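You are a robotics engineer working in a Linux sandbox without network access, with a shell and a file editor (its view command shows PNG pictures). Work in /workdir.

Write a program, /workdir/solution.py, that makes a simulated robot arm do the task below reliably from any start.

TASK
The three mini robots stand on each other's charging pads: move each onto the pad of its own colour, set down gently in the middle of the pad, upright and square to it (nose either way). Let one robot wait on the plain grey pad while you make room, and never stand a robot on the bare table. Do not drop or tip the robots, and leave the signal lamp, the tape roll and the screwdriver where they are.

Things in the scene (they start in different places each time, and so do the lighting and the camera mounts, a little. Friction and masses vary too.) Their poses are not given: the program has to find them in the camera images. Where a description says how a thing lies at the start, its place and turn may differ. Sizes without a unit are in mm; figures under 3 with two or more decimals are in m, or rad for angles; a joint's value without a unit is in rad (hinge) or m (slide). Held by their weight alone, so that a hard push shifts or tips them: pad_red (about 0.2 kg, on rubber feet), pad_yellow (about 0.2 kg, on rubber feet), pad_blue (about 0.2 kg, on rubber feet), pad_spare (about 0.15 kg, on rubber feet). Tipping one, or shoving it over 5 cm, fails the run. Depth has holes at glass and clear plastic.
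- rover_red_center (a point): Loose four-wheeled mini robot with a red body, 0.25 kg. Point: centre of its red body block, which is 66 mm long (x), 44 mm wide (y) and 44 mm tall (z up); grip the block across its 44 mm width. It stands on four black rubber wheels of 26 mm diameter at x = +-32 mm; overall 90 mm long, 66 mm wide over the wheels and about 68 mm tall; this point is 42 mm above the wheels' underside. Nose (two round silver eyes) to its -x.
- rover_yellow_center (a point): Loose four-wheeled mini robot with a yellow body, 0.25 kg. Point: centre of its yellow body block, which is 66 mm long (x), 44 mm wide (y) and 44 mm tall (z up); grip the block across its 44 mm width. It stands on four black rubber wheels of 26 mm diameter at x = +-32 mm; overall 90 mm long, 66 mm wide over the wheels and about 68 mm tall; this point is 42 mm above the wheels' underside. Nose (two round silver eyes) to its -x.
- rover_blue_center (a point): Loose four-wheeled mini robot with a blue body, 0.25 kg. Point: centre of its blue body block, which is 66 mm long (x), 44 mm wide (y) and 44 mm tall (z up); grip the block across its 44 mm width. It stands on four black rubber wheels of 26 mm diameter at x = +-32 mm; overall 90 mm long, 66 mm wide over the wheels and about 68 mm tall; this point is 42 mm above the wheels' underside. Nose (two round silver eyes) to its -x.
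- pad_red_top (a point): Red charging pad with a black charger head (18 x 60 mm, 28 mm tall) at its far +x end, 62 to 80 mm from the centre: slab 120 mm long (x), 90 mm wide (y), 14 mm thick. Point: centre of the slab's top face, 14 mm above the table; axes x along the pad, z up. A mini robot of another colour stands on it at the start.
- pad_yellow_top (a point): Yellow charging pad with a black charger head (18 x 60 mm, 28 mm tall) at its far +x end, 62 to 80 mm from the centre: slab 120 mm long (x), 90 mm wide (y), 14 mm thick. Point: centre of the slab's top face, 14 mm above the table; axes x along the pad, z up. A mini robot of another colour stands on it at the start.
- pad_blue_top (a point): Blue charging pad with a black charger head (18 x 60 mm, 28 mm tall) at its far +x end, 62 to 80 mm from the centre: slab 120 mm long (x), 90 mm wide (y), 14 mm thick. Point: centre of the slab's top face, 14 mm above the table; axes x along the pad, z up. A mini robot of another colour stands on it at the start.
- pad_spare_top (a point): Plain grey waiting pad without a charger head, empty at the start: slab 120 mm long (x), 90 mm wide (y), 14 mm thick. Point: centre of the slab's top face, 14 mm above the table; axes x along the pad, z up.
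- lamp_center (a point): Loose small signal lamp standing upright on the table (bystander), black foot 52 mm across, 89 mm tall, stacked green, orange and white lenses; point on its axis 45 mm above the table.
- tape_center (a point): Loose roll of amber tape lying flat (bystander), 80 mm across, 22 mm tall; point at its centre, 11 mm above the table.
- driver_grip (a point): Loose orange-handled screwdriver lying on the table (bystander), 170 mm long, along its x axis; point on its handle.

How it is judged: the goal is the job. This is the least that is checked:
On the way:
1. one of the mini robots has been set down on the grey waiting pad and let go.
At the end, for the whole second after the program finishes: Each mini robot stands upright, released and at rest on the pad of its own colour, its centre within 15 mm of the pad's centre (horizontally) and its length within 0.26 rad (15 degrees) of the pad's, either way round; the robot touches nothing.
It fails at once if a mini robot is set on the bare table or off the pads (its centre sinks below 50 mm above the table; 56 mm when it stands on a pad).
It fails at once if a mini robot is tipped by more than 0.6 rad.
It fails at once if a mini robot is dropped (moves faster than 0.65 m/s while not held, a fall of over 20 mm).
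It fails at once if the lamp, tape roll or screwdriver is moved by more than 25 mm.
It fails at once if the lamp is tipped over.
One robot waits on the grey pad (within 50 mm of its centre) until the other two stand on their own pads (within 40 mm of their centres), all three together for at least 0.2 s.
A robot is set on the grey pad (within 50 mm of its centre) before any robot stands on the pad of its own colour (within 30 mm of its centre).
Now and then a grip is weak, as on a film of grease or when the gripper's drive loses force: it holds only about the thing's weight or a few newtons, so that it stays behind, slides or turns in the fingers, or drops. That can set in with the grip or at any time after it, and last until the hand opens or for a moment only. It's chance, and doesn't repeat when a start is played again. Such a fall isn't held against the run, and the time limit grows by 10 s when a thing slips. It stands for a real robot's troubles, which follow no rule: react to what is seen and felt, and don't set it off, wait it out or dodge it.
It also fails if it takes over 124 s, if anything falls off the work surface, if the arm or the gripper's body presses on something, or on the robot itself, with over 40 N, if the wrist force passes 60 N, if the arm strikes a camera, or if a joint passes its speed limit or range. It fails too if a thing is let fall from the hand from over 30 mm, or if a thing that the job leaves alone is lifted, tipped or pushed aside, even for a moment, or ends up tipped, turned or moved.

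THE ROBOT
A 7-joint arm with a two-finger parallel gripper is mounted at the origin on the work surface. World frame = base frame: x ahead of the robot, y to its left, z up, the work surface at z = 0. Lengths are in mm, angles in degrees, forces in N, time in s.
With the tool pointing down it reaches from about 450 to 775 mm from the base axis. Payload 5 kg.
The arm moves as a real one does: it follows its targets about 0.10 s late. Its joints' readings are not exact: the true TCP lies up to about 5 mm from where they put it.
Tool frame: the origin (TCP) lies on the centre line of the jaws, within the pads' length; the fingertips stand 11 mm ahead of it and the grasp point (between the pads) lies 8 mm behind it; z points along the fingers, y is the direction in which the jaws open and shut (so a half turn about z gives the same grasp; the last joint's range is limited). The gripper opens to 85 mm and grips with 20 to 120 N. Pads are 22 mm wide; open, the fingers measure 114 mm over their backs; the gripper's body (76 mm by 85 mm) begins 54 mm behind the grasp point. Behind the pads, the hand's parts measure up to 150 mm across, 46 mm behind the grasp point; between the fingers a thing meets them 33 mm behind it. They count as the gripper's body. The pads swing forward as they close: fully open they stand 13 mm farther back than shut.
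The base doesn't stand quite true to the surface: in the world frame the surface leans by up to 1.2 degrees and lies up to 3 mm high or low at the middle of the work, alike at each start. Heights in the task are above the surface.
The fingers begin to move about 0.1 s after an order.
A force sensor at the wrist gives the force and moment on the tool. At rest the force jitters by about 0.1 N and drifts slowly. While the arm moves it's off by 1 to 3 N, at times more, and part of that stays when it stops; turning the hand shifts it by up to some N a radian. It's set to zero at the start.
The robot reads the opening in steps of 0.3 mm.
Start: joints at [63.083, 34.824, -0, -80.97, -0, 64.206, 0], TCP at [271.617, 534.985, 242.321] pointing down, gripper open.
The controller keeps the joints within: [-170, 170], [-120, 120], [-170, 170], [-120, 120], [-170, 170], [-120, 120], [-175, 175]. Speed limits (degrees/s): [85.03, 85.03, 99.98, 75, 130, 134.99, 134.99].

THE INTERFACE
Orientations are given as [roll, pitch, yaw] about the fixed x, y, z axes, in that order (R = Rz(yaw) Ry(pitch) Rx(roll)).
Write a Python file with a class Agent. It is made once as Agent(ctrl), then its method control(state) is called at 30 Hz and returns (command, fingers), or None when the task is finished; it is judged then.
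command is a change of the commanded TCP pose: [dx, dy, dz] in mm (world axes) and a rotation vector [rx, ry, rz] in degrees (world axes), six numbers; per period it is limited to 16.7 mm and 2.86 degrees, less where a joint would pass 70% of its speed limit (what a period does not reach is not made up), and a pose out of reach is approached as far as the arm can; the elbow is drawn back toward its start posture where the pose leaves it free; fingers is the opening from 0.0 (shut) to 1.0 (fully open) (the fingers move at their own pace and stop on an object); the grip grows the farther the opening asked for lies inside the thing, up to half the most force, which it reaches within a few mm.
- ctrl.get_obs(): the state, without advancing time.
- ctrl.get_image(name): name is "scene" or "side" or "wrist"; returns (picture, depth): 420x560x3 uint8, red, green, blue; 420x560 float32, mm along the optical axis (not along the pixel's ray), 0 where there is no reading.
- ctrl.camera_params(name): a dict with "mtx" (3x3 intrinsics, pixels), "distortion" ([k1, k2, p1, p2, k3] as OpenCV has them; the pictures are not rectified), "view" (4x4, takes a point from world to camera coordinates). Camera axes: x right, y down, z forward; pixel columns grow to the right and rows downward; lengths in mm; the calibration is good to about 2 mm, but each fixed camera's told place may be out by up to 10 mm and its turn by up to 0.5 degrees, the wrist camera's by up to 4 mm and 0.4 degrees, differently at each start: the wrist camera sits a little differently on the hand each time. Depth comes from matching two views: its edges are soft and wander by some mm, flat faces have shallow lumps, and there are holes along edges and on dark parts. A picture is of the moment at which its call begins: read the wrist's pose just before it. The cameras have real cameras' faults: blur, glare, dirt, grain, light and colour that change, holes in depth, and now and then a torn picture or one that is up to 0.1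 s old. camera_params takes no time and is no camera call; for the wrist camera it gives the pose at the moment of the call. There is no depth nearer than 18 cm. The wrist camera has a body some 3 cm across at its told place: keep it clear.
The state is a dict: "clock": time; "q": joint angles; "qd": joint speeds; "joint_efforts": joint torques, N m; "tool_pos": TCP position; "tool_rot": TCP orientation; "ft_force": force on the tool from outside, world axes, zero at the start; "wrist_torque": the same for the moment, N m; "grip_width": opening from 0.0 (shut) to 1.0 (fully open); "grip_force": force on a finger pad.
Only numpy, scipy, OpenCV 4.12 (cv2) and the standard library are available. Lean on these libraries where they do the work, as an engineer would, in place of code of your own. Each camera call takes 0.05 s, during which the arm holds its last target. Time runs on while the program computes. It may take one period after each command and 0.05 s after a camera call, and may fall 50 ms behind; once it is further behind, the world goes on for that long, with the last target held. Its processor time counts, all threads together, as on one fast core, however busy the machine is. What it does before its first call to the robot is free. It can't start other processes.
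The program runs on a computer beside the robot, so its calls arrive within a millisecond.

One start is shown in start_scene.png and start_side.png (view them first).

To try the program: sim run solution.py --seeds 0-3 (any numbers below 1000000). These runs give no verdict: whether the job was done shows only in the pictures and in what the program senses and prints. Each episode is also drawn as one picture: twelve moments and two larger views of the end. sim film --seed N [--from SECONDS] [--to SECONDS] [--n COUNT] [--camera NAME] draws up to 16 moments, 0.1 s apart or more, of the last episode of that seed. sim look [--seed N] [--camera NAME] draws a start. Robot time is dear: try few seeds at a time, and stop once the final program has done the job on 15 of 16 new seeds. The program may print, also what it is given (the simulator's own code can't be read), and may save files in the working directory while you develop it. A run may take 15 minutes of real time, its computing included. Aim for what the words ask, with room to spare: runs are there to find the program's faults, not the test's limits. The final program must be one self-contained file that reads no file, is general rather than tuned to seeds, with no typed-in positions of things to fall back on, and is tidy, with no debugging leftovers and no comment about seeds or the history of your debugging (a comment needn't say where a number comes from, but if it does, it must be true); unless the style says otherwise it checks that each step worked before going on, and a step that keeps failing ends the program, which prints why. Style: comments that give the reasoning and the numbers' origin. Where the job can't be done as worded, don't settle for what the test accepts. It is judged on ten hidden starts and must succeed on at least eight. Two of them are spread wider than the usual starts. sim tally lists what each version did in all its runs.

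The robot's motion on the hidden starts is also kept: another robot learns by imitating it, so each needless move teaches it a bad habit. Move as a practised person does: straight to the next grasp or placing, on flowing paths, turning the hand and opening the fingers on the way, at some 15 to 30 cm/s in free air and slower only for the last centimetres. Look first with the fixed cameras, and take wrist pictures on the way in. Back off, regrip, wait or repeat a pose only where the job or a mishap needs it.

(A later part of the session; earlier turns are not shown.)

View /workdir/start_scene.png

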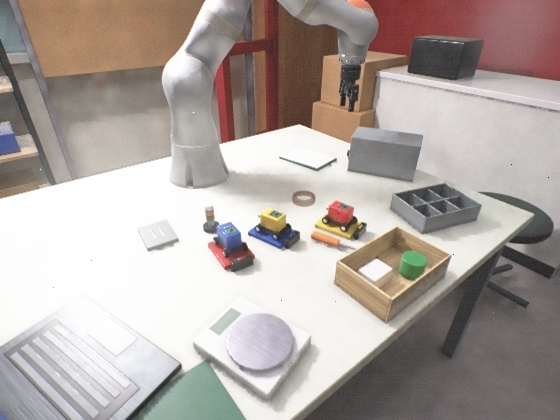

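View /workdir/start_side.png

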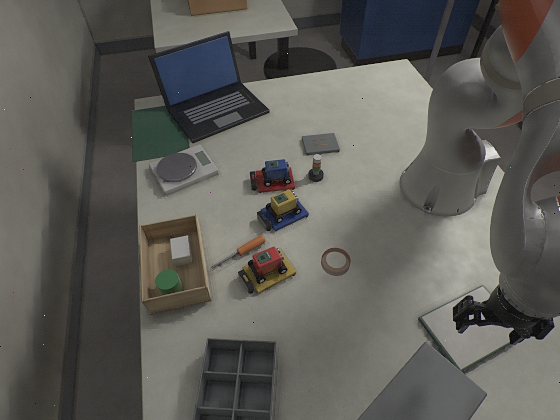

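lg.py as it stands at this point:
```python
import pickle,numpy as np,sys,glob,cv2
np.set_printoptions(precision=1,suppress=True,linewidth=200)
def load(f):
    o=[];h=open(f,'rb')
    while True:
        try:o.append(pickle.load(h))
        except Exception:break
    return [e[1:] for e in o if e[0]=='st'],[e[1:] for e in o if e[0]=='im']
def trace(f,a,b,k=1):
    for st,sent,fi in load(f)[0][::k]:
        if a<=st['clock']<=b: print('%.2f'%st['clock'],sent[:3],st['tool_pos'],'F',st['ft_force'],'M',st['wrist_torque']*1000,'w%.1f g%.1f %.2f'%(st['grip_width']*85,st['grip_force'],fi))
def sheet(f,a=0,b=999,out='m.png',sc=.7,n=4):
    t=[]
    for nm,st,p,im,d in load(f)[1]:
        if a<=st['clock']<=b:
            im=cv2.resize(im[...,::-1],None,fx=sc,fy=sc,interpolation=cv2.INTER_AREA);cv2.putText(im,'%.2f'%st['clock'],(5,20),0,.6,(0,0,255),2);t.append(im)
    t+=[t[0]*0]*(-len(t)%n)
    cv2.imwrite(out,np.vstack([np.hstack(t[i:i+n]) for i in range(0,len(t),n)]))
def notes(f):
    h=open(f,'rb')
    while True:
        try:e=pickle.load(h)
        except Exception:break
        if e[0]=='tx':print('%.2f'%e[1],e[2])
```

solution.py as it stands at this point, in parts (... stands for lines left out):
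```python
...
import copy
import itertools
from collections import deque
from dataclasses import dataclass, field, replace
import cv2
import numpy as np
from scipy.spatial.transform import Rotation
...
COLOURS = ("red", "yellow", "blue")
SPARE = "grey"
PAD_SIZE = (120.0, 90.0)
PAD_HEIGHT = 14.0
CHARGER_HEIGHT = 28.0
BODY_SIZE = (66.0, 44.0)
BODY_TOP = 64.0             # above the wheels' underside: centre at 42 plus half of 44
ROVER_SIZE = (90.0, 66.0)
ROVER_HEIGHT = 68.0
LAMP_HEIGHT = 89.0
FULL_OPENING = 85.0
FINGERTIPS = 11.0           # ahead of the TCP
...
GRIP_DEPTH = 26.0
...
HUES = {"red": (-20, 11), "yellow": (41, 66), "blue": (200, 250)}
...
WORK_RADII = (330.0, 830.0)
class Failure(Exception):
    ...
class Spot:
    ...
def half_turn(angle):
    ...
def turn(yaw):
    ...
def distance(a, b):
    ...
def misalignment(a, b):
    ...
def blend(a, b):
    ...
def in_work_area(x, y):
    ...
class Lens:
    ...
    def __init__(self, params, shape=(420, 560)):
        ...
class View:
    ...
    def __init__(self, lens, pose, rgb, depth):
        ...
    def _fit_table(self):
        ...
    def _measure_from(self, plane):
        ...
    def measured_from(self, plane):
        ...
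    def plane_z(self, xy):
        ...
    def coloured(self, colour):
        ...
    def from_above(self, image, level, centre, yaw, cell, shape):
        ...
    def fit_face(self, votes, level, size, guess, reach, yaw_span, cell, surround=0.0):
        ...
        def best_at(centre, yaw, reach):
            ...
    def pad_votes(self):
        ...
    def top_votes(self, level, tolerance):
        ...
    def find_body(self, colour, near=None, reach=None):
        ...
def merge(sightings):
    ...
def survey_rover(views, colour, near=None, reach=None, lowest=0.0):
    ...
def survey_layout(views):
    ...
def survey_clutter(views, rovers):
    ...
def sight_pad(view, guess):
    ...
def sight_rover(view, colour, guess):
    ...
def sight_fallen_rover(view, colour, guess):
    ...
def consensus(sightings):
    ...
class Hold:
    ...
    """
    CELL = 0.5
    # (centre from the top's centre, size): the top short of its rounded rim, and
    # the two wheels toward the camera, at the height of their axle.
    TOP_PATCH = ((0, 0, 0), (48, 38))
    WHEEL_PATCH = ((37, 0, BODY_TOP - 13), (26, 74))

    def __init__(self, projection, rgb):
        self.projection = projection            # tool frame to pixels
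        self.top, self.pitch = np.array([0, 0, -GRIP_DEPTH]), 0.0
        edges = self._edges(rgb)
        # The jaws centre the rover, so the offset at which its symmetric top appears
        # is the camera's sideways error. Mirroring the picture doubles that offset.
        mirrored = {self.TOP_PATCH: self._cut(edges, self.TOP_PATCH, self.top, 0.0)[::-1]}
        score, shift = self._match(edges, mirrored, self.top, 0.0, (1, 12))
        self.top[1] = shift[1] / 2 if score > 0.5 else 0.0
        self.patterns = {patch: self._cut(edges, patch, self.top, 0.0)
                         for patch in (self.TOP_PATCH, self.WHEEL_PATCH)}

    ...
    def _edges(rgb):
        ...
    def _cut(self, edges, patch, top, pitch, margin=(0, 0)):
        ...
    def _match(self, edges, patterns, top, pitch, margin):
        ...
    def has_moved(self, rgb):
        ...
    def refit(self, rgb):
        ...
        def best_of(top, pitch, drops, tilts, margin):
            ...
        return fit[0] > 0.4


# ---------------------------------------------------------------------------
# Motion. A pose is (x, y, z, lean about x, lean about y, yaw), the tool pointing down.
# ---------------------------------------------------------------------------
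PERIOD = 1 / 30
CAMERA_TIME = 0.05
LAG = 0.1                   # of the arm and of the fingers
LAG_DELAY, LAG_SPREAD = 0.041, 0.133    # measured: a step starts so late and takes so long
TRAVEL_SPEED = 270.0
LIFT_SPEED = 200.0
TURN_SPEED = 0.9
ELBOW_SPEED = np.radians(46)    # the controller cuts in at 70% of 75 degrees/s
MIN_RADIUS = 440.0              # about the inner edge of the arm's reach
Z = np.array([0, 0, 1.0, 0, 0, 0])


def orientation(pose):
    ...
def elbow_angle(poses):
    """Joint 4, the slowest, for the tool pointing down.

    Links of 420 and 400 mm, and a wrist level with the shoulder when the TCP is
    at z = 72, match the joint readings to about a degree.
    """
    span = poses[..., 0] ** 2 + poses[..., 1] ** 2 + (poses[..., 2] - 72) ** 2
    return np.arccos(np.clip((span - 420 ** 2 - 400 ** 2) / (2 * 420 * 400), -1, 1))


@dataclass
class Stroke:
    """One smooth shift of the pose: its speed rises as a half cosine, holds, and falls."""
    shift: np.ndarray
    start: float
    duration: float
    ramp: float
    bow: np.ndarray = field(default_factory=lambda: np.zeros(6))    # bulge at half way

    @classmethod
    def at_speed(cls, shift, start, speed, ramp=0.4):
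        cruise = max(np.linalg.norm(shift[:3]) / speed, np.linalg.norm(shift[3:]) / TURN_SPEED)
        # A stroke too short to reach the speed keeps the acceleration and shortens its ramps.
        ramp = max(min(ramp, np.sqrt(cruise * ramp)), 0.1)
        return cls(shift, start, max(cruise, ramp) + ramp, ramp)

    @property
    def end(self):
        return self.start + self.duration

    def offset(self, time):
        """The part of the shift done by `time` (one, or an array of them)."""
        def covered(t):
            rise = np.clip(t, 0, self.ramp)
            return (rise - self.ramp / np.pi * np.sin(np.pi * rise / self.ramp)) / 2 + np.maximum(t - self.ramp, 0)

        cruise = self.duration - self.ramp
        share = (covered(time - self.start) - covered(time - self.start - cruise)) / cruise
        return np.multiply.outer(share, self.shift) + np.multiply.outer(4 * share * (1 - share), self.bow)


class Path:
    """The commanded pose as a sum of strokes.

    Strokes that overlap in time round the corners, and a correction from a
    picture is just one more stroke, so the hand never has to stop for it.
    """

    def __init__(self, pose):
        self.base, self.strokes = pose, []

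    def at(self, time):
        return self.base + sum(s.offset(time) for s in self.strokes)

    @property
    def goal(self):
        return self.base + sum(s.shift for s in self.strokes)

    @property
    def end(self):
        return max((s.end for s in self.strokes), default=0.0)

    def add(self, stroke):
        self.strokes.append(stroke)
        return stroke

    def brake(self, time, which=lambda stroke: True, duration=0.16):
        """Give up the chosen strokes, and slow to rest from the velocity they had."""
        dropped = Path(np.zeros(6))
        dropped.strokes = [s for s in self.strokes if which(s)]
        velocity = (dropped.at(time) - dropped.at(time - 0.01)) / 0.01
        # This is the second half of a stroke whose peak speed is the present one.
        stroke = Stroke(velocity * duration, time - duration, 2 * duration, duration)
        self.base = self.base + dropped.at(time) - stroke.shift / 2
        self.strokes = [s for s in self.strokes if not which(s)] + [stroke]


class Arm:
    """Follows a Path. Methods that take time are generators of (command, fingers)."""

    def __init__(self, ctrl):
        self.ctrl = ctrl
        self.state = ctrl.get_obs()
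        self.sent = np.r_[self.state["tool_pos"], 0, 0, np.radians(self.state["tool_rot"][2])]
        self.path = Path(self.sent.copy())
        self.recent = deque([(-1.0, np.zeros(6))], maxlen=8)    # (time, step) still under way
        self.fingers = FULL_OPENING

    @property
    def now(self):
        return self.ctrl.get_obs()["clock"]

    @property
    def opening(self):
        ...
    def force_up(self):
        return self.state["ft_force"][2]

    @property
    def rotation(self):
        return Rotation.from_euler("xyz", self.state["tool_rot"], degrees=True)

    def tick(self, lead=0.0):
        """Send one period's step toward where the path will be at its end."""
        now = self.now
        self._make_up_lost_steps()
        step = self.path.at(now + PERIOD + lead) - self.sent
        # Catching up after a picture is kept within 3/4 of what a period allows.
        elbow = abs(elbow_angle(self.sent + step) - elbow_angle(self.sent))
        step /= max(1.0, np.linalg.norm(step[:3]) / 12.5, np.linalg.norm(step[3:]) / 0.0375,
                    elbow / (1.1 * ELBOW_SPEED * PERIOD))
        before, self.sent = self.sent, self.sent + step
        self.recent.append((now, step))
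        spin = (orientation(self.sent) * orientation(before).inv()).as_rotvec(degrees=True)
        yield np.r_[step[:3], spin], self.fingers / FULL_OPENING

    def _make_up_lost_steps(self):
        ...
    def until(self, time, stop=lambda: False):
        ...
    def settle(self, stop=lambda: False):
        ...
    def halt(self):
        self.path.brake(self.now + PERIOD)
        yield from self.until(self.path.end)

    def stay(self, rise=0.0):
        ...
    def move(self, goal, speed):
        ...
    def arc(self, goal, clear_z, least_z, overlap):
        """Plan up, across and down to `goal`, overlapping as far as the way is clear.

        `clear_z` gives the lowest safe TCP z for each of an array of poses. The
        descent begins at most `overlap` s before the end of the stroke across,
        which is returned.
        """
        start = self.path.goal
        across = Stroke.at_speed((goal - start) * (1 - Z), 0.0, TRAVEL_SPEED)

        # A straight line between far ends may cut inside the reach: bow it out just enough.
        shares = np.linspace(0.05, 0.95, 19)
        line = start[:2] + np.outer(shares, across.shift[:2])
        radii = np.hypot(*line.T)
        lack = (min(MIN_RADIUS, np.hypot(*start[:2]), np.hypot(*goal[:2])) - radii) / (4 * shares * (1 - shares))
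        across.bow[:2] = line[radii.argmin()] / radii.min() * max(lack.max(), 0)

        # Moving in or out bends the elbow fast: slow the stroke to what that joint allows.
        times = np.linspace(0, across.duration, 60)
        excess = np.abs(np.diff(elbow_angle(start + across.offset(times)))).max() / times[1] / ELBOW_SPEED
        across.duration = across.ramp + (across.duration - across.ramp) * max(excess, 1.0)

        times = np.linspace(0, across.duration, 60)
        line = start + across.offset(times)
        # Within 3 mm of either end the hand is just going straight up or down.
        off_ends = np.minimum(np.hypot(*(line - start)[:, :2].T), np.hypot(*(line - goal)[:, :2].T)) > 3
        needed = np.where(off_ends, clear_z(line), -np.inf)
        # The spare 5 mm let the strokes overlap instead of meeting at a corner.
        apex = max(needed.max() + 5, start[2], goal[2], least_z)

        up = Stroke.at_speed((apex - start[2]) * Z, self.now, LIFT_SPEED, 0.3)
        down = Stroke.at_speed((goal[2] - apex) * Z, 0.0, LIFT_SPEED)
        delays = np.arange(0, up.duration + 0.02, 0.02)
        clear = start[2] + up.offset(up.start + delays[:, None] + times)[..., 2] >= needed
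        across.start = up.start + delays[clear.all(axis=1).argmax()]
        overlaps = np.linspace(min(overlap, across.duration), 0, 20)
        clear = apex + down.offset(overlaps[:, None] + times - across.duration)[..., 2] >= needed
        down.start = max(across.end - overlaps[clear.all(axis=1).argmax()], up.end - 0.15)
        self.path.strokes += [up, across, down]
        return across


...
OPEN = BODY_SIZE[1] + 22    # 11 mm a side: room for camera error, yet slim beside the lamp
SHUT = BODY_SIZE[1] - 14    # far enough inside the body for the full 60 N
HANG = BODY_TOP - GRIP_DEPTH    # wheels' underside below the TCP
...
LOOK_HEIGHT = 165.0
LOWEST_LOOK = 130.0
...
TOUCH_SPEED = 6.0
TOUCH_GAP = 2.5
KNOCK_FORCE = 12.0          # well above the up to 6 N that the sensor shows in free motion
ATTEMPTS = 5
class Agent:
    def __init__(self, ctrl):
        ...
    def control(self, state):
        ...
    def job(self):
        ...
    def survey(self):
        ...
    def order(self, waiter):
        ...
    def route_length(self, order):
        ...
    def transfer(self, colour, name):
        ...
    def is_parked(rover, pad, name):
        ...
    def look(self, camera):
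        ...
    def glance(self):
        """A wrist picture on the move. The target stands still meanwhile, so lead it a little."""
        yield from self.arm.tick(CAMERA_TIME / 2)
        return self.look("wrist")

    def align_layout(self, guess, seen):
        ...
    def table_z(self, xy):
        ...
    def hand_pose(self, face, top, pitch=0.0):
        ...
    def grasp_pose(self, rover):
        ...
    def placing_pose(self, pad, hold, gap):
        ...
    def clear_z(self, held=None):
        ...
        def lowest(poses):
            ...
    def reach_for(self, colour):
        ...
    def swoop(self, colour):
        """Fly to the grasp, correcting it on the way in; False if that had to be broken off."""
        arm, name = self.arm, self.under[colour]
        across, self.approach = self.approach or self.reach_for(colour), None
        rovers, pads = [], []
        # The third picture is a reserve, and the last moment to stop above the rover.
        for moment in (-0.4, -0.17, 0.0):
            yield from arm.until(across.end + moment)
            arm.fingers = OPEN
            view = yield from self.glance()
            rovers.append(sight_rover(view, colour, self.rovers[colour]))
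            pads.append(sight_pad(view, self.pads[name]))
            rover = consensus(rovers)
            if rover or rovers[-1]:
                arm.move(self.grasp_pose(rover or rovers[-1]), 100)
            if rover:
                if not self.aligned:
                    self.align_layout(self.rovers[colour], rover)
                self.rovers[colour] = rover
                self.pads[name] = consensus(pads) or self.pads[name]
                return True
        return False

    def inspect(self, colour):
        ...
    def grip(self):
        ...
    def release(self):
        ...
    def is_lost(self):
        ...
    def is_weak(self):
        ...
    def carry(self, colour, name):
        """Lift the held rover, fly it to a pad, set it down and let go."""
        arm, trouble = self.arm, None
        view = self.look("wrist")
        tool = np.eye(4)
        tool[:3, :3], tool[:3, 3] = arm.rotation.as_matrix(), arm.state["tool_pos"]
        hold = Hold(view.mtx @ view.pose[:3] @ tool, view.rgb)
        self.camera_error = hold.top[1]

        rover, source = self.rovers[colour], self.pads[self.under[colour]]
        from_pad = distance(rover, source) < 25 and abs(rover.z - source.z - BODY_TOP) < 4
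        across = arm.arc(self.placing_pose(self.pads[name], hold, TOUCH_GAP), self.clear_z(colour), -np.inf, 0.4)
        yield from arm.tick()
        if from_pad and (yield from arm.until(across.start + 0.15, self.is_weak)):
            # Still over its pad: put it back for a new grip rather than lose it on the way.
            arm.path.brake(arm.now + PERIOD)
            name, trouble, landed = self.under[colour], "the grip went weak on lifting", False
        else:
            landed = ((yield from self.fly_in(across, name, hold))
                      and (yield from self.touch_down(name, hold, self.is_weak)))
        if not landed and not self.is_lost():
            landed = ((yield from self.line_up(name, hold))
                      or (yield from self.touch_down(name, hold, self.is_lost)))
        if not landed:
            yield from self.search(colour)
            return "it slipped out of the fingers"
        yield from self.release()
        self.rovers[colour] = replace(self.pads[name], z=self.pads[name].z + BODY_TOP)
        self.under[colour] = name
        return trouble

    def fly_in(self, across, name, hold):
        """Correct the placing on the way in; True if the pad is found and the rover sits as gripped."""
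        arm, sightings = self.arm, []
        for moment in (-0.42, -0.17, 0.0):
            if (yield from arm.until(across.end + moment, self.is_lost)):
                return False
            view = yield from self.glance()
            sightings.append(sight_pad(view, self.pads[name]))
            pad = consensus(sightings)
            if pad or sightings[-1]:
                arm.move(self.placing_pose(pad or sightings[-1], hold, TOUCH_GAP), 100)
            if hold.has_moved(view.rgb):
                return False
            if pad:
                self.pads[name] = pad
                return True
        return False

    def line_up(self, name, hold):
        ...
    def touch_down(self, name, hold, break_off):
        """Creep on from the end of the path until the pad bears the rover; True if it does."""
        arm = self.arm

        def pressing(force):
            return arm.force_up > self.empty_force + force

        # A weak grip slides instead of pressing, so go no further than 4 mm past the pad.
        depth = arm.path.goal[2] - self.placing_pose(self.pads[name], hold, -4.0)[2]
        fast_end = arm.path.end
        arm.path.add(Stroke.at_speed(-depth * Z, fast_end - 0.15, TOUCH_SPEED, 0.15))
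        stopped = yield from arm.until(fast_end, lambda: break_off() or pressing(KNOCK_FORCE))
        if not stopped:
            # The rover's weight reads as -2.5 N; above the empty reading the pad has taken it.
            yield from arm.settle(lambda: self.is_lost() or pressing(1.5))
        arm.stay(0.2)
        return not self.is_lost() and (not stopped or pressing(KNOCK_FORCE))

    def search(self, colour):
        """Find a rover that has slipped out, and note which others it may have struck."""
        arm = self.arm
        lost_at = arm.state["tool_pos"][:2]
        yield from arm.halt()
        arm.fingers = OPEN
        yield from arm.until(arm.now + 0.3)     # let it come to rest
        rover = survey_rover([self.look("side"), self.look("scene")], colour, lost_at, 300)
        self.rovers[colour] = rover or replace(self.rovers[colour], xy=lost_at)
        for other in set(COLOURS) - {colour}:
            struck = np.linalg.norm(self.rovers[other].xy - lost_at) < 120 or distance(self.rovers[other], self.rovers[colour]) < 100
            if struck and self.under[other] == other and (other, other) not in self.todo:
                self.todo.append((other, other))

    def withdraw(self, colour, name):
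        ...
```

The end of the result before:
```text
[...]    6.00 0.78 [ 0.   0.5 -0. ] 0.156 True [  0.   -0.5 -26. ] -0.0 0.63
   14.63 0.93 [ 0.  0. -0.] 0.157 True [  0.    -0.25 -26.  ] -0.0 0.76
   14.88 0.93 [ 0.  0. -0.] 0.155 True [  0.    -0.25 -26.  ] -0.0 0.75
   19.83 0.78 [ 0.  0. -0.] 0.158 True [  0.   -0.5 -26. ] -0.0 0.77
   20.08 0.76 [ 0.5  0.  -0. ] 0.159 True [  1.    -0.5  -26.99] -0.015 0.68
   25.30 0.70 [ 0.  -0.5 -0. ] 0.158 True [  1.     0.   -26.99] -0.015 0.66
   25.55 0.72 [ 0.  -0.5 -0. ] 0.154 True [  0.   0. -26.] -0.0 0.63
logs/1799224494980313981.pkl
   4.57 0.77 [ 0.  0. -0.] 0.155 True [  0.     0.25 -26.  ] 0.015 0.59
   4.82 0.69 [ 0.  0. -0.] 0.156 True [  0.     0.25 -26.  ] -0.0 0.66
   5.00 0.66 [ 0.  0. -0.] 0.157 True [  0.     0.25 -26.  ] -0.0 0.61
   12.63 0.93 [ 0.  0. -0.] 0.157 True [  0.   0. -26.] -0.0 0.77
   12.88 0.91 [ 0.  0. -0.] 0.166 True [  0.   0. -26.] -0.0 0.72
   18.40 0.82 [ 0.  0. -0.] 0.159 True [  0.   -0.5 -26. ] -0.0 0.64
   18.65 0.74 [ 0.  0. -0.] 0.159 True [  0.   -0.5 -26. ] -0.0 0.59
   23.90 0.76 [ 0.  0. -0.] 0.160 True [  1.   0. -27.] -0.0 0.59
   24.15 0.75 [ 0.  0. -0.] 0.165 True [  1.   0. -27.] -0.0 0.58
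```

```bash
cd /workdir; python3 - <<'E'
s=open('solution.py').read()
a=s.index("        stopped = yield from arm.until(fast_end");b=s.index("    def search(self")
s=s[:a]+'''        if not (yield from arm.until(fast_end, lambda: break_off() or pressing(KNOCK_FORCE))):
            # The rover's weight reads as -2.5 N; above the empty reading the pad has taken it.
            yield from arm.settle(lambda: self.is_lost() or pressing(1.5))
        elif not pressing(KNOCK_FORCE):
            arm.path.brake(arm.now + PERIOD)
            return False
        arm.stay(0.2)
        return not self.is_lost()

'''+s[b:]
open('solution.py','w').write(s)
E
mv logs/* old/; cat solution.py wrap.py > dev.py; sim run dev.py --seeds 12-17
```

```text
seed 12: ran (23.54 s, 0.19 s of it while the program computed)
  peaks (forces smoothed over 0.04 s; joint_speed as a share of its limit): {'wrist_N': 12.18, 'joint_speed': 0.66}
  printed:
    LOG /workdir/logs/1799224738199401885.pkl
       5.61 touch True dz 0.6 F 3.0 empty 0.2 camerr -1.8
       parked? grey d=[ 1.3 -0.5] yaw -0.6 dz 64.5
       10.66 touch True dz 0.5 F 6.7 empty 0.0 camerr -1.2
       parked? red d=[-1.3 -0.4] yaw 0.3 dz 64.5
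       16.29 touch True dz 0.7 F 7.5 empty 0.2 camerr 0.0
       parked? yellow d=[1.3 1.3] yaw 2.3 dz 64.4
       21.16 touch True dz 0.8 F 2.2 empty 0.2 camerr 0.2
       parked? blue d=[0.7 0.9] yaw 1.1 dz 64.5
    Done: each robot was seen standing on its own pad.
seed 13: ran (31.22 s, 0.28 s of it while the program computed)
  peaks (forces smoothed over 0.04 s; joint_speed as a share of its limit): {'wrist_N': 10.43, 'joint_speed': 0.56}
  printed:
    LOG /workdir/logs/1799224738157710733.pkl
       7.32 touch True dz 1.6 F 2.0 empty 0.0 camerr 1.5
       parked? grey d=[-1.  -0.2] yaw 0.3 dz 64.8
    Lined up anew: the robot hangs 0 mm lower, turned by -0 degrees
       11.80 touch True dz 0.6 F 3.0 empty -0.3 camerr 1.5
    yellow robot to yellow pad: the grip went weak on lifting
       parked? yellow d=[-125.3  252. ] yaw 28.6 dz 66.2
       16.82 touch True dz 0.0 F 1.4 empty -0.3 camerr 1.5
       parked? yellow d=[ 0.1 -0.3] yaw -0.6 dz 64.6
       22.67 touch True dz 1.1 F 3.0 empty -0.1 camerr 1.2
       parked? blue d=[0. 0.] yaw -0.3 dz 64.7
       28.83 touch True dz 0.4 F 2.0 empty -0.2 camerr 1.5
       parked? red d=[ 0.9 -0.5] yaw 0.0 dz 64.8
    Done: each robot was seen standing on its own pad.
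seed 14: ran (27.22 s, 0.17 s of it while the program computed)
  peaks (forces smoothed over 0.04 s; joint_speed as a share of its limit): {'wrist_N': 10.11, 'joint_speed': 0.62}
  printed:
    LOG /workdir/logs/1799224738232849655.pkl
       8.06 touch True dz 0.6 F 3.5 empty -0.1 camerr 0.0
       parked? grey d=[-0.9 -1. ] yaw -0.9 dz 64.3
       13.53 touch True dz 0.7 F 2.0 empty -0.2 camerr 0.0
       parked? red d=[-1.4 -0.6] yaw -0.6 dz 64.5
       18.51 touch True dz 0.5 F 6.4 empty -0.2 camerr 0.5
       parked? yellow d=[ 0.9 -0.1] yaw 2.0 dz 64.3
       24.88 touch True dz 0.6 F 3.9 empty -0.3 camerr 0.8
       parked? blue d=[1.7 1. ] yaw -1.1 dz 64.4
    Done: each robot was seen standing on its own pad.
seed 15: ran (25.98 s, 0.18 s of it while the program computed)
  peaks (forces smoothed over 0.04 s; joint_speed as a share of its limit): {'wrist_N': 12.25, 'joint_speed': 0.65}
  printed:
    LOG /workdir/logs/1799224738162291690.pkl
       5.73 touch True dz 0.8 F 4.6 empty 0.3 camerr 0.0
       parked? grey d=[0. 4.] yaw -0.3 dz 63.6
       11.40 touch True dz 0.3 F 7.1 empty 0.6 camerr -4.2
       parked? blue d=[-0.7 -1.9] yaw 0.9 dz 64.0
       16.80 touch True dz 0.4 F 8.5 empty 0.3 camerr -4.8
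       parked? red d=[-1.7 -1.6] yaw 2.9 dz 64.1
       23.60 touch True dz -0.1 F 3.3 empty 0.0 camerr -3.5
       parked? yellow d=[2.7 2.2] yaw -0.3 dz 64.1
    Done: each robot was seen standing on its own pad.
seed 16: ran (26.47 s, 0.16 s of it while the program computed)
  peaks (forces smoothed over 0.04 s; joint_speed as a share of its limit): {'wrist_N': 9.67, 'joint_speed': 0.66}
  printed:
    LOG /workdir/logs/1799224776783595700.pkl
       6.71 touch True dz 0.2 F 4.8 empty -0.1 camerr -1.8
       parked? grey d=[ 2.6 -0.5] yaw -0.3 dz 64.0
       13.31 touch True dz 0.4 F 2.3 empty -0.2 camerr -1.0
       parked? yellow d=[-1.4 -0.4] yaw 0.0 dz 63.6
       18.96 touch True dz -0.2 F 2.9 empty -0.0 camerr -1.2
       parked? blue d=[2.4 0.3] yaw -0.6 dz 64.0
       24.09 touch True dz 0.5 F 2.4 empty -0.2 camerr 0.0
       parked? red d=[ 1.8 -0.5] yaw 0.6 dz 64.1
    Done: each robot was seen standing on its own pad.
seed 17: ran (25.63 s, 0.17 s of it while the program computed)
  peaks (forces smoothed over 0.04 s; joint_speed as a share of its limit): {'wrist_N': 11.8, 'joint_speed': 0.63}
  printed:
    LOG /workdir/logs/1799224778039857482.pkl
       6.15 touch True dz 0.5 F 8.8 empty 0.0 camerr -1.5
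       parked? grey d=[ 0.7 -1.7] yaw -0.6 dz 64.3
       11.58 touch True dz 0.9 F 5.1 empty -0.2 camerr -1.2
       parked? yellow d=[-0.5 -0.5] yaw 0.6 dz 64.1
       17.78 touch True dz 0.0 F 3.5 empty 0.1 camerr -1.0
       parked? blue d=[0.1 0. ] yaw 0.3 dz 64.3
       23.25 touch True dz 0.5 F 5.9 empty -0.1 camerr -1.0
       parked? red d=[ 0.3 -0. ] yaw 0.3 dz 64.3
    Done: each robot was seen standing on its own pad.
seed 12 drawn, picture: /workdir/pics/film_26_12.png
seed 13 drawn, picture: /workdir/pics/film_26_13.png
seed 14 drawn, picture: /workdir/pics/film_26_14.png
seed 15 drawn, picture: /workdir/pics/film_26_15.png
seed 16 drawn, picture: /workdir/pics/film_26_16.png
seed 17 drawn, picture: /workdir/pics/film_26_17.png
6 run
```

```bash
cd /workdir; cat > pl.py <<'E'
from lg import *
def plot(f,T=32):
    S,I=load(f);t=np.array([s[0]['clock'] for s in S]);m=np.array([s[0]['tool_pos'] for s in S]);w=np.array([s[0]['grip_width']*85 for s in S])
    v=np.linalg.norm(np.diff(m,axis=0),axis=1)/np.diff(t)
    im=np.full((360,1900,3),255,np.uint8);k=1400/T
    for y in (100,200,300):cv2.line(im,(0,350-y),(1400,350-y),(220,220,220))
    for x,y,c in((t[1:],v,(0,0,255)),(t,m[:,2],(255,0,0)),(t,w,(0,150,0))):cv2.polylines(im,[np.c_[x*k,350-y].astype(np.int32)],False,c,1,cv2.LINE_AA)
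    for nm,st,*_ in I:cv2.circle(im,(int(st['clock']*k),355),2,(0,0,0),-1)
    cv2.polylines(im,[np.c_[1620+m[:,1]*.55,350-m[:,2]*1.0].astype(np.int32)],False,(0,0,0),1,cv2.LINE_AA)
    return im
if __name__=='__main__':cv2.imwrite('m.png',np.vstack([plot(f) for f in sys.argv[1:]]))
E
python3 pl.py logs/1799224738199401885.pkl logs/1799224738157710733.pkl logs/1799224738162291690.pkl; python3 -c "
from lg import *
notes('logs/1799224738162291690.pkl');trace('logs/1799224738157710733.pkl',9.3,10.6,2);sheet('logs/1799224738162291690.pkl',1,30,'m2.png',.5,6)" | cut -c1-150
```

View /workdir/m.png

View /workdir/m2.png

```text
1.72 rover=[450.0 208.2 y16.4 z81.0 q0.74] pad=[453.7 202.3 y12.4 z16.9 q0.31]
1.97 rover=[450.2 206.2 y16.1 z81.1 q0.72] pad=[452.8 200.9 y12.1 z17.0 q0.32]
4.73 pad=[667.9 259.2 y13.7 z19.8 q0.73] hold [ 0.   0.5 -0. ] 0.85
4.98 pad=[668.1 258.0 y13.4 z20.1 q0.47] hold [ 0.   0.5 -0. ] 0.84
6.57 rover=[667.3 261.3 y13.8 z84.0 q0.76] pad=[668.3 257.4 y14.1 z20.4 q0.31]
7.68 rover=[502.6 -84.7 y-12.4 z78.7 q0.76] pad=[504.9 -86.9 y-15.3 z14.6 q0.31]
7.93 rover=[502.3 -86.7 y-11.0 z78.7 q0.76] pad=[504.5 -88.1 y-15.3 z14.6 q0.32]
10.30 pad=[453.8 199.3 y12.2 z16.6 q0.62] hold [ 0.  0. -0.] 0.81
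10.55 pad=[453.5 200.4 y12.5 z16.4 q0.24] hold [ 0.  0. -0.] 0.78
12.23 rover=[453.1 199.0 y12.7 z80.6 q0.78] pad=[453.4 201.0 y11.8 z16.6 q0.29]
13.58 rover=[539.2 -244.4 y0.2 z77.5 q0.76] pad=[539.1 -250.5 y-5.0 z13.3 q0.27]
13.80 rover=[538.5 -246.2 y1.3 z77.4 q0.75] pad=[538.9 -251.7 y-5.2 z13.3 q0.31]
15.73 pad=[502.1 -88.0 y-15.3 z14.4 q0.41] hold [ 0.  0. -0.] 0.79
15.98 pad=[503.2 -88.3 y-15.3 z14.4 q0.20] hold [ 0.   0.5 -0. ] 0.74
17.63 rover=[502.1 -88.4 y-13.0 z78.6 q0.76] pad=[504.1 -87.3 y-15.8 z14.5 q0.31]
18.78 rover=[666.5 261.0 y14.1 z83.9 q0.76] pad=[668.0 258.6 y13.8 z20.0 q0.32]
19.00 rover=[665.9 261.6 y13.0 z83.9 q0.73] pad=[668.3 257.4 y14.1 z20.5 q0.30]
22.23 pad=[539.1 -249.9 y-5.1 z13.5 q0.76] hold [ 0.  0. -0.] 0.88
22.48 pad=[539.0 -251.1 y-5.1 z13.4 q0.38] hold [ 0.  0. -0.] 0.87
24.43 rover=[540.6 -249.6 y-5.1 z77.3 q0.76] pad=[537.8 -251.6 y-4.8 z13.2 q0.28]
9.33 [486.8 178.6  52.4] [486.7 178.6  56.7] F [ 1.4  2.1 -1.4] M [-13.1  -0.9 -55.7] w66.1 g0.0 30.00
9.40 [486.8 178.6  52.4] [486.7 178.6  53.7] F [ 1.1  2.5 -0.9] M [ -8.3  15.  -50.3] w66.1 g0.0 30.00
9.47 [486.8 178.6  52.4] [486.7 178.6  52.6] F [ 1.5  2.2 -0.3] M [-12.    5.1 -46. ] w57.7 g0.0 30.00
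9.53 [486.8 178.6  52.4] [486.8 178.6  52.4] F [1.5 2.  0.1] M [-14.9  22.5 -42.7] w48.0 g0.0 30.00
9.65 [486.8 178.6  53. ] [486.9 178.6  52.5] F [-0.   0.9  7.8] M [-351.4  330.3  -58.8] w43.2 g59.6 30.00
9.72 [486.8 178.6  56.5] [486.9 178.6  52.7] F [1.3 1.4 0.8] M [-225.4  112.1  -61.8] w43.2 g60.6 30.00
9.78 [486.8 178.6  64.4] [486.7 178.6  53.9] F [ 1.5  2.4 -3.7] M [  0.9  10.1 -52.4] w43.2 g61.2 30.00
9.85 [486.8 178.6  76. ] [486.6 178.6  58.3] F [ 1.5  2.5 -4.5] M [-16.9   1.3 -55.8] w43.2 g61.2 30.00
9.92 [486.8 178.6  87.3] [486.6 178.5  66.6] F [ 1.7  2.2 -4. ] M [ -3.4  -0.6 -54.9] w43.2 g37.4 30.00
9.98 [486.8 178.6  91.5] [486.7 178.5  77.6] F [ 1.2  2.3 -1.7] M [-21.2  22.8 -51.6] w43.5 g35.3 30.00
10.05 [486.8 178.6  91.6] [487.  178.7  86.6] F [1.2 2.5 0.2] M [-16.5  -5.8 -50.3] w43.5 g35.2 30.00
10.12 [486.8 178.6  91.6] [487.1 178.7  90.5] F [ 1.6  2.4 -0.9] M [ -8.9 -11.4 -46.5] w43.5 g35.2 30.00
10.18 [486.8 178.6  91.6] [486.9 178.7  91.4] F [ 1.5  2.3 -2.7] M [-17.9   6.1 -46.7] w43.5 g35.2 30.00
10.30 [486.8 178.6  91.6] [486.8 178.6  91.5] F [ 1.5  2.4 -2.6] M [-10.4   8.7 -55.3] w43.5 g35.2 30.00
10.53 [486.7 178.6  90.6] [486.8 178.6  91.5] F [ 1.5  2.4 -2.6] M [ -4.2   3.7 -47. ] w43.5 g35.2 30.00
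10.60 [486.4 178.5  87.2] [486.8 178.6  91.2] F [ 1.6  2.  -1.9] M [ -9.6  13.6 -41.5] w43.5 g35.2 30.00
```

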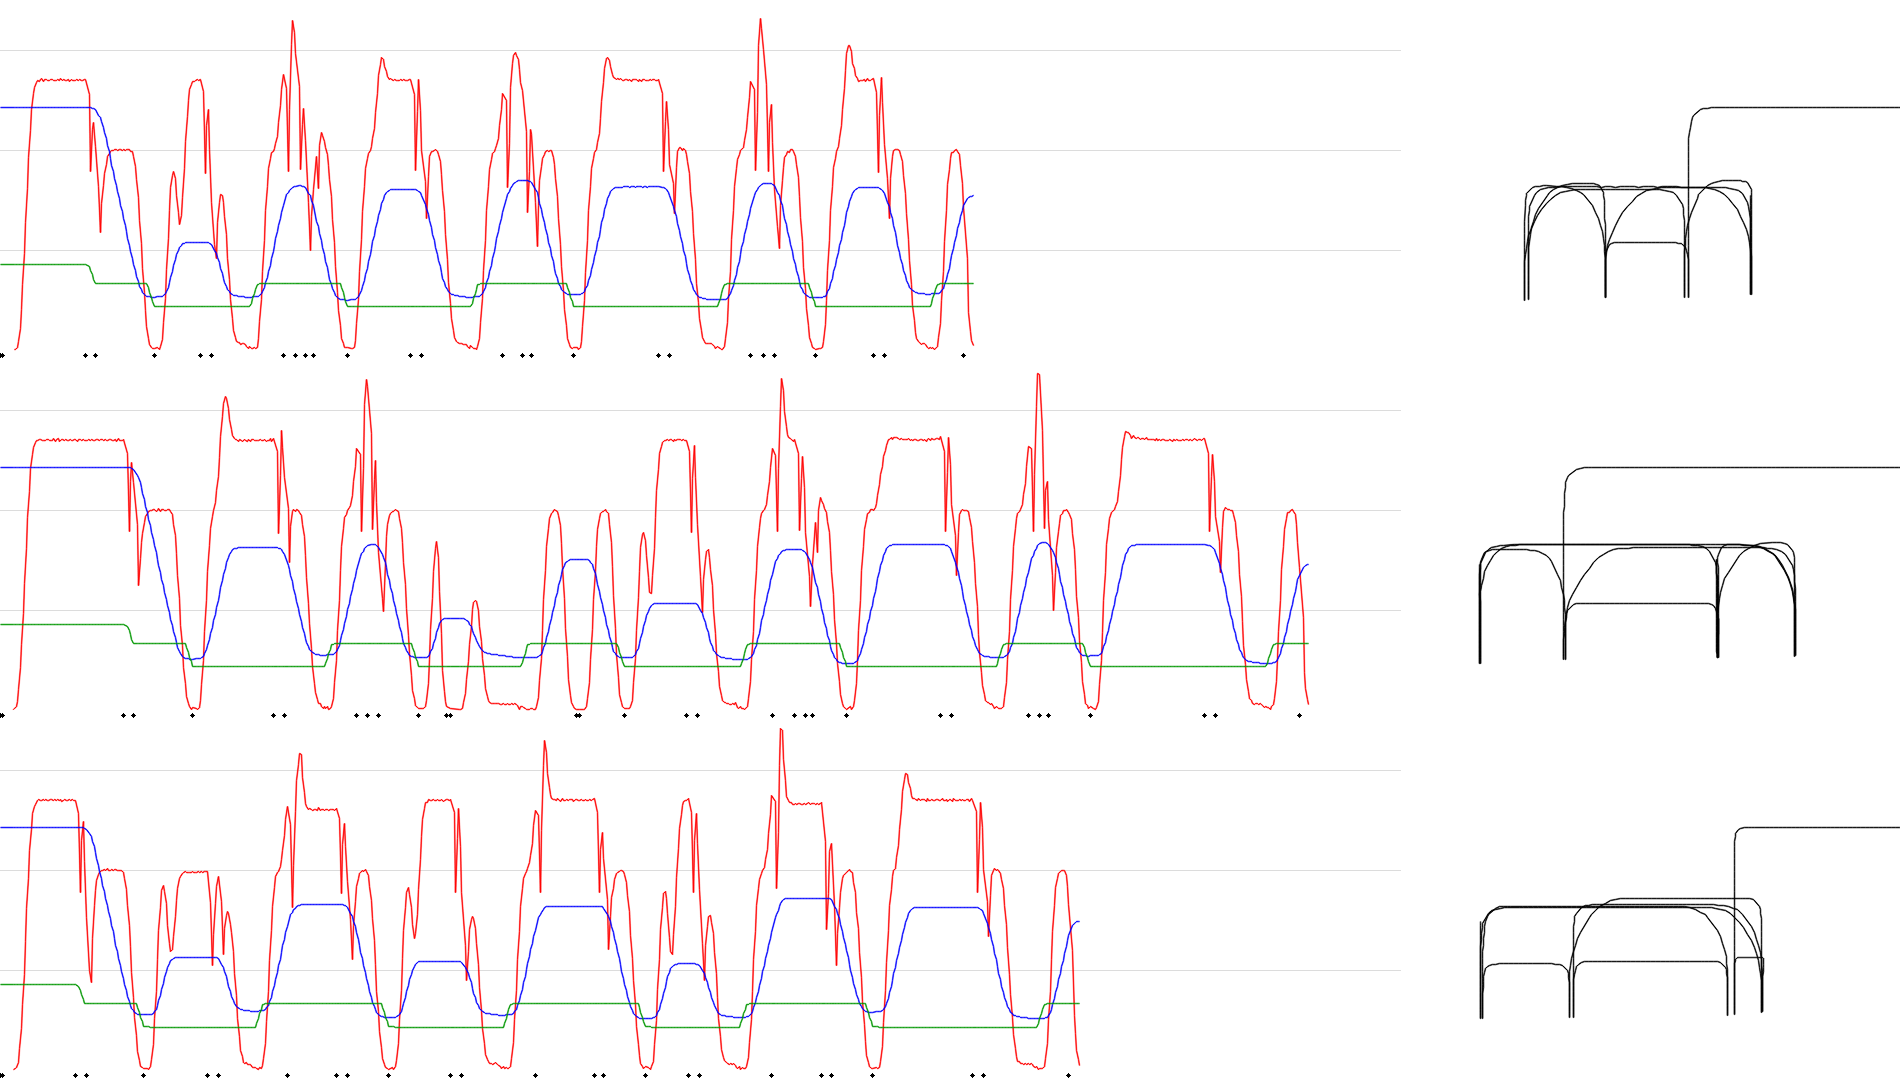

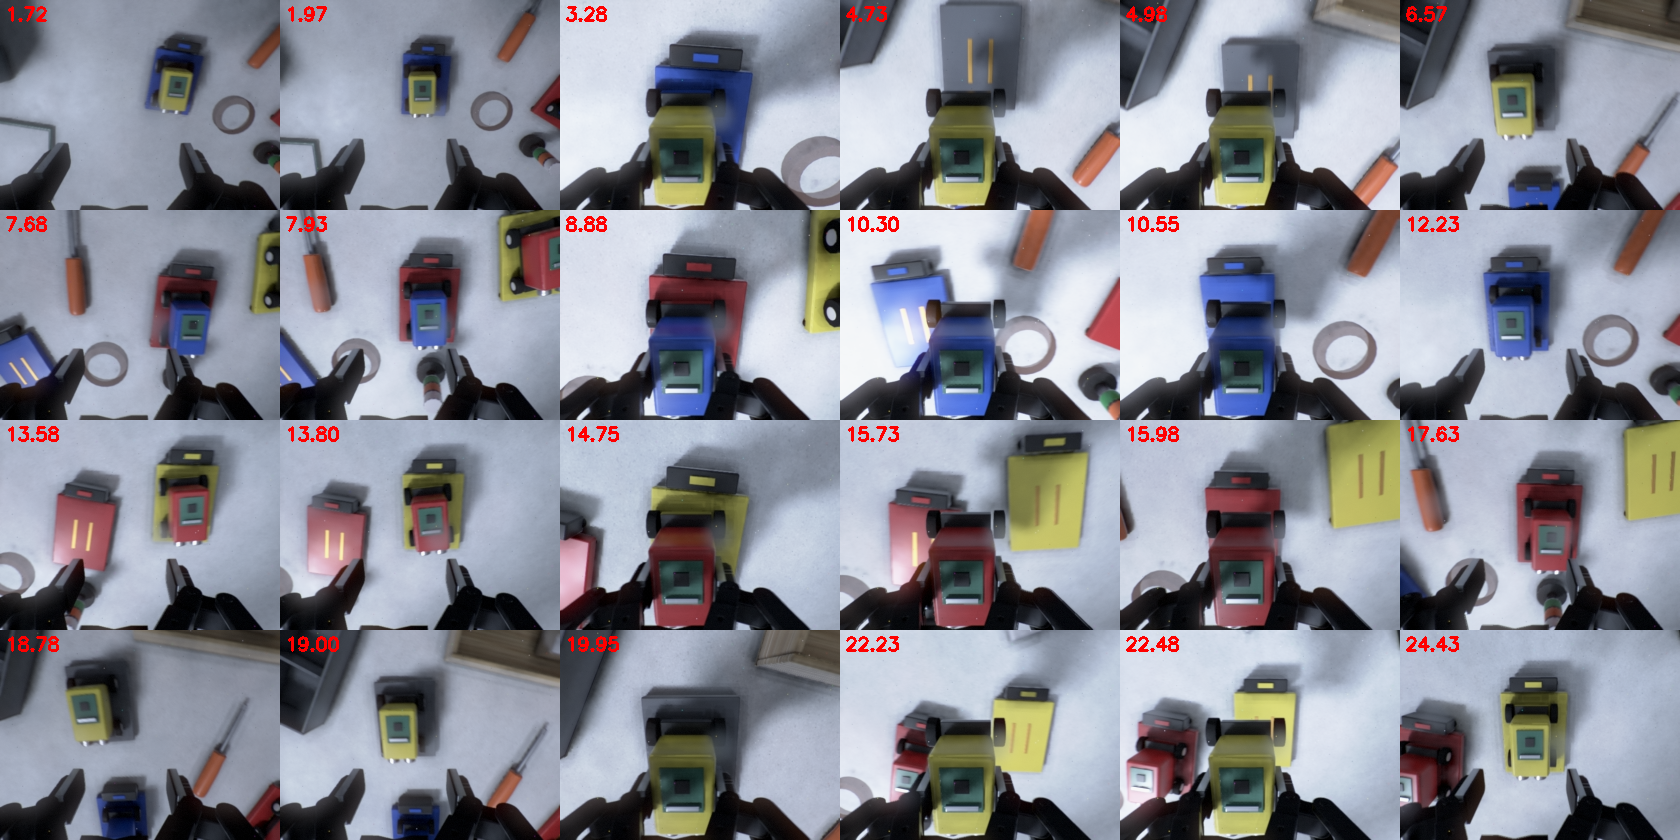

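```bash
cd /workdir; cat > ed.py <<'E'
s=open('solution.py').read()
def rep(a,b):
    global s
    assert s.count(a)==1,(s.count(a),a)
    s=s.replace(a,b)
def span(a,b,new):
    global s
    i=s.index(a);j=s.index(b,i);s=s[:i]+new+s[j:]
def save(): open('solution.py','w').write(s)
E
python3 - <<'E'
from ed import *
rep('''    @property
    def now(self):
        return self.ctrl.get_obs()["clock"]

''','')
rep('''        self.path = Path(self.sent.copy())
''','''        self.path = Path(self.sent.copy())
        # The path's clock counts periods only. It stands still during pictures, so the
        # hand does not dart forward after one.
        self.now = 0.0
''')
span("    def tick(self, lead","        elbow = abs(",'''    def tick(self):
        """Send one period's step along the path."""
        self._make_up_lost_steps()
        self.now += PERIOD
        step = self.path.at(self.now) - self.sent
        # No step may use more than 3/4 of what a period allows, or outrun the elbow.
''')
rep("self.recent.append((now, step))",'self.recent.append((self.ctrl.get_obs()["clock"], step))')
import ed
ed.s=ed.s.replace("arm.now + PERIOD","arm.now").replace("self.now + PERIOD","self.now")
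rep("CAMERA_TIME = 0.05\n","")
span('        """A wrist picture on the move.',"        return self.look(",'''        """A wrist picture after one more step, so that two in a row do not stall the hand."""
        yield from self.arm.tick()
''')
rep("TRAVEL_SPEED = 270.0\nLIFT_SPEED = 200.0","TRAVEL_SPEED = 260.0        # with LIFT_SPEED at a rounded corner, about 300 mm/s\nLIFT_SPEED = 190.0")
rep("apex = max(needed.max() + 5, start[2], goal[2], least_z)","apex = max(needed.max() + 5, goal[2], least_z)")
rep("""        down = Stroke.at_speed((goal[2] - apex)""","""        if apex < start[2]:
            up.duration = max(up.duration, across.duration - overlap)   # already high: glide down
        down = Stroke.at_speed((goal[2] - apex)""")
rep("def __init__(self, projection, rgb):","def __init__(self, projection, rgb, known_error):")
rep("shift[1] / 2 if score > 0.5 else 0.0","shift[1] / 2 if score > 0.4 else known_error")
rep("@ tool, view.rgb)","@ tool, view.rgb, self.camera_error)")
rep("for moment in (-0.4, -0.17, 0.0):","for moment in (-0.4, -0.2, -0.03):")
rep("for moment in (-0.42, -0.17, 0.0):","for moment in (-0.42, -0.2, -0.03):")
save()
E
cat > inj.py <<'E'

_B=Agent
class Agent(_B):
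    def __init__(s,c):
        super().__init__(c); s._rng=np.random.default_rng(); s._done=set(); s._t=None
    def fly_in(s,across,name,hold):
        if name not in s._done:
            s._done.add(name); s._t=across.start+.2+s._rng.uniform(0,1)*(across.duration-.5)
        return super().fly_in(across,name,hold)
    def control(s,st):
        r=super().control(st)
        if r is not None and s._t is not None and s.arm.now>s._t:
            if s.arm.now<s._t+.1: return r[0],.56
            print('   %.2f INJECTED DROP'%st['clock'],st['tool_pos']); s._t=None
        return r
E
mv logs/* old/; cat solution.py wrap.py inj.py > dev_drop.py; sim run dev_drop.py --seeds 20-23
```

```text
seed 20: ran (17.56 s, 0.19 s of it while the program computed)
  peaks (forces smoothed over 0.04 s; joint_speed as a share of its limit): {'wrist_N': 58.76, 'joint_speed': 0.69}
  printed:
    LOG /workdir/logs/1799224867234815513.pkl
       5.04 INJECTED DROP [441.8 -66.5 168.6]
    blue robot to grey pad: it slipped out of the fingers
       parked? grey d=[179.8 227.1] yaw -72.0 dz 38.5
    blue robot to grey pad: no firm grip (51 mm, 61 N)
       parked? grey d=[183.8 228.8] yaw -74.1 dz 38.5
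    blue robot to grey pad: the fingers met something on the way down
    Stopped: the wrist camera does not find the top of the blue robot
seed 21: stopped at 32.37 s: the program stopped with an error, or used up its computing time (32.37 s, 0.18 s of it while the program computed)
  peaks (forces smoothed over 0.04 s; joint_speed as a share of its limit): {'wrist_N': 9.35, 'joint_speed': 0.46}
  printed:
    Traceback (most recent call last):
      File "/workdir/dev_drop.py", line 1132, in control
        r=super().control(st)
      File "/workdir/dev_drop.py", line 1118, in control
        r=super().control(st)
      File "/workdir/dev_drop.py", line 713, in control
        return next(self.script, None)
      File "/workdir/dev_drop.py", line 723, in job
        yield from self.transfer(*self.todo.popleft())
      File "/workdir/dev_drop.py", line 768, in transfer
        or (yield from self.carry(colour, name))
            ^^^^^^^^^^^^^^^^^^^^^^^^^^^^^^^^^^^
      File "/workdir/dev_drop.py", line 961, in carry
        landed = ((yield from self.fly_in(across, name, hold))
                   ^^^^^^^^^^^^^^^^^^^^^^^^^^^^^^^^^^^^^^^^^^
      File "/workdir/dev_drop.py", line 980, in fly_in
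        view = yield from self.glance()
               ^^^^^^^^^^^^^^^^^^^^^^^^
      File "/workdir/dev_drop.py", line 790, in glance
        return self.look("wrist")
               ~~~~~~~~~^^^^^^^^^
      File "/workdir/dev_drop.py", line 785, in look
        return View(self.lenses[camera], pose, *self.ctrl.get_image(camera))
                                                ~~~~~~~~~~~~~~~~~~~^^^^^^^^
      File "/workdir/dev_drop.py", line 1081, in get_image
        _pk.dump(('im',n,st,p,r[0],r[1]),s.f); s.f.flush(); return r
        ~~~~~~~~^^^^^^^^^^^^^^^^^^^^^^^^^^^^^
    OSError: [Errno 27] File too large
    LOG /workdir/logs/1799224867222990345.pkl
       4.47 INJECTED DROP [521.3 102.8 161.4]
    red robot to grey pad: it slipped out of the fingers
       parked? grey d=[-29.8 411.1] yaw 22.3 dz 53.8
       10.77 touch True dz -0.1 F 1.7 empty -0.0 camerr -0.5
       parked? grey d=[1.5 0.6] yaw 0.6 dz 64.0
       16.53 INJECTED DROP [508.6 228.7 161.1]
       15.67 touch False dz 93.2 F -1.0 empty -0.2 camerr -0.5
    yellow robot to yellow pad: it slipped out of the fingers
       parked? yellow d=[  6.5 -55.4] yaw -13.4 dz 55.4
       19.77 touch True dz 1.2 F 2.2 empty -0.0 camerr -0.8
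       parked? yellow d=[ 0.1 -2.3] yaw 0.6 dz 63.9
    blue robot to blue pad: the grip went weak on lifting
       parked? blue d=[ 49.7 162.6] yaw -23.3 dz 66.1
       28.08 INJECTED DROP [584.9 -63.5 105.3]
    blue robot to blue pad: it slipped out of the fingers
       parked? blue d=[26.7 80. ] yaw 14.9 dz 56.5
seed 22: stopped at 31.83 s: the program stopped with an error, or used up its computing time (31.83 s, 0.18 s of it while the program computed)
  peaks (forces smoothed over 0.04 s; joint_speed as a share of its limit): {'wrist_N': 11.63, 'joint_speed': 0.69}
  printed:
    Traceback (most recent call last):
      File "/workdir/dev_drop.py", line 1132, in control
        r=super().control(st)
      File "/workdir/dev_drop.py", line 1118, in control
        r=super().control(st)
      File "/workdir/dev_drop.py", line 713, in control
        return next(self.script, None)
      File "/workdir/dev_drop.py", line 723, in job
        yield from self.transfer(*self.todo.popleft())
      File "/workdir/dev_drop.py", line 761, in transfer
        if doubtful or not (yield from self.swoop(colour)):
                            ^^^^^^^^^^^^^^^^^^^^^^^^^^^^^
      File "/workdir/dev_drop.py", line 864, in swoop
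        view = yield from self.glance()
               ^^^^^^^^^^^^^^^^^^^^^^^^
      File "/workdir/dev_drop.py", line 790, in glance
        return self.look("wrist")
               ~~~~~~~~~^^^^^^^^^
      File "/workdir/dev_drop.py", line 785, in look
        return View(self.lenses[camera], pose, *self.ctrl.get_image(camera))
                                                ~~~~~~~~~~~~~~~~~~~^^^^^^^^
      File "/workdir/dev_drop.py", line 1081, in get_image
        _pk.dump(('im',n,st,p,r[0],r[1]),s.f); s.f.flush(); return r
        ~~~~~~~~^^^^^^^^^^^^^^^^^^^^^^^^^^^^^
    OSError: [Errno 27] File too large
    LOG /workdir/logs/1799224867228162563.pkl
       5.08 INJECTED DROP [573.9 216.3 108.3]
       4.77 touch False dz 50.1 F -1.3 empty -0.1 camerr -0.5
    yellow robot to grey pad: it slipped out of the fingers
       parked? grey d=[-22.2  -6.9] yaw -3.3 dz 63.4
       8.87 touch True dz 0.3 F 5.8 empty -0.1 camerr -0.8
       parked? grey d=[-2.5 -2. ] yaw 0.9 dz 63.9
       14.15 INJECTED DROP [498.3  30.  105.1]
       13.20 touch False dz 53.9 F -0.4 empty -0.1 camerr -1.0
    blue robot to blue pad: it slipped out of the fingers
       parked? blue d=[ 16.1 -44.3] yaw 6.6 dz 59.4
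       17.27 touch True dz 1.4 F 1.4 empty -0.2 camerr 0.0
       parked? blue d=[ 0.4 -3.6] yaw 0.6 dz 64.0
       22.67 INJECTED DROP [ 485.2 -228.4  102.7]
    red robot to red pad: it slipped out of the fingers
       parked? red d=[-89.2 -64.5] yaw -33.5 dz 54.4
       27.53 touch True dz 0.7 F 6.5 empty -0.5 camerr 0.5
       parked? red d=[-1.4 -0.8] yaw 1.4 dz 64.0
seed 23: stopped at 33.87 s: the program stopped with an error, or used up its computing time (33.87 s, 0.18 s of it while the program computed)
  peaks (forces smoothed over 0.04 s; joint_speed as a share of its limit): {'wrist_N': 9.32, 'joint_speed': 0.56}
  printed:
    Traceback (most recent call last):
      File "/workdir/dev_drop.py", line 1132, in control
        r=super().control(st)
      File "/workdir/dev_drop.py", line 1118, in control
        r=super().control(st)
      File "/workdir/dev_drop.py", line 713, in control
        return next(self.script, None)
      File "/workdir/dev_drop.py", line 723, in job
        yield from self.transfer(*self.todo.popleft())
      File "/workdir/dev_drop.py", line 768, in transfer
        or (yield from self.carry(colour, name))
            ^^^^^^^^^^^^^^^^^^^^^^^^^^^^^^^^^^^
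      File "/workdir/dev_drop.py", line 967, in carry
        yield from self.search(colour)
      File "/workdir/dev_drop.py", line 1048, in search
        rover = survey_rover([self.look("side"), self.look("scene")], colour, lost_at, 300)
                                                 ~~~~~~~~~^^^^^^^^^
      File "/workdir/dev_drop.py", line 785, in look
        return View(self.lenses[camera], pose, *self.ctrl.get_image(camera))
                                                ~~~~~~~~~~~~~~~~~~~^^^^^^^^
      File "/workdir/dev_drop.py", line 1081, in get_image
        _pk.dump(('im',n,st,p,r[0],r[1]),s.f); s.f.flush(); return r
        ~~~~~~~~^^^^^^^^^^^^^^^^^^^^^^^^^^^^^
    OSError: [Errno 27] File too large
    LOG /workdir/logs/1799224867218507828.pkl
       4.77 INJECTED DROP [606.8  53.9 165.6]
    red robot to grey pad: it slipped out of the fingers
       parked? grey d=[-48.   75.1] yaw 4.4 dz 49.4
       8.87 touch True dz 0.4 F 2.3 empty -0.2 camerr -0.2
       parked? grey d=[-0.  -0.2] yaw -0.9 dz 63.9
       13.35 INJECTED DROP [ 567.1 -303.   166.7]
    yellow robot to yellow pad: it slipped out of the fingers
       parked? yellow d=[  91.5 -415.5] yaw -0.8 dz 45.1
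       18.50 touch True dz 0.3 F 5.4 empty -0.3 camerr 0.0
       parked? yellow d=[-0.5 -1.9] yaw 0.3 dz 63.8
       24.10 INJECTED DROP [ 548.7 -227.4  167.9]
       22.73 touch False dz 115.3 F -0.1 empty -0.0 camerr -0.2
    blue robot to blue pad: it slipped out of the fingers
       parked? blue d=[-11.2  45.1] yaw 1.6 dz 56.2
       27.27 touch True dz 0.3 F 4.2 empty 1.0 camerr 0.2
       parked? blue d=[0.7 2.1] yaw 0.0 dz 64.0
       33.10 INJECTED DROP [577.8 -33.2 109.6]
seed 20 drawn, picture: /workdir/pics/film_30_20.png
seed 21 drawn, picture: /workdir/pics/film_30_21.png
seed 22 drawn, picture: /workdir/pics/film_30_22.png
seed 23 drawn, picture: /workdir/pics/film_30_23.png
4 run
```

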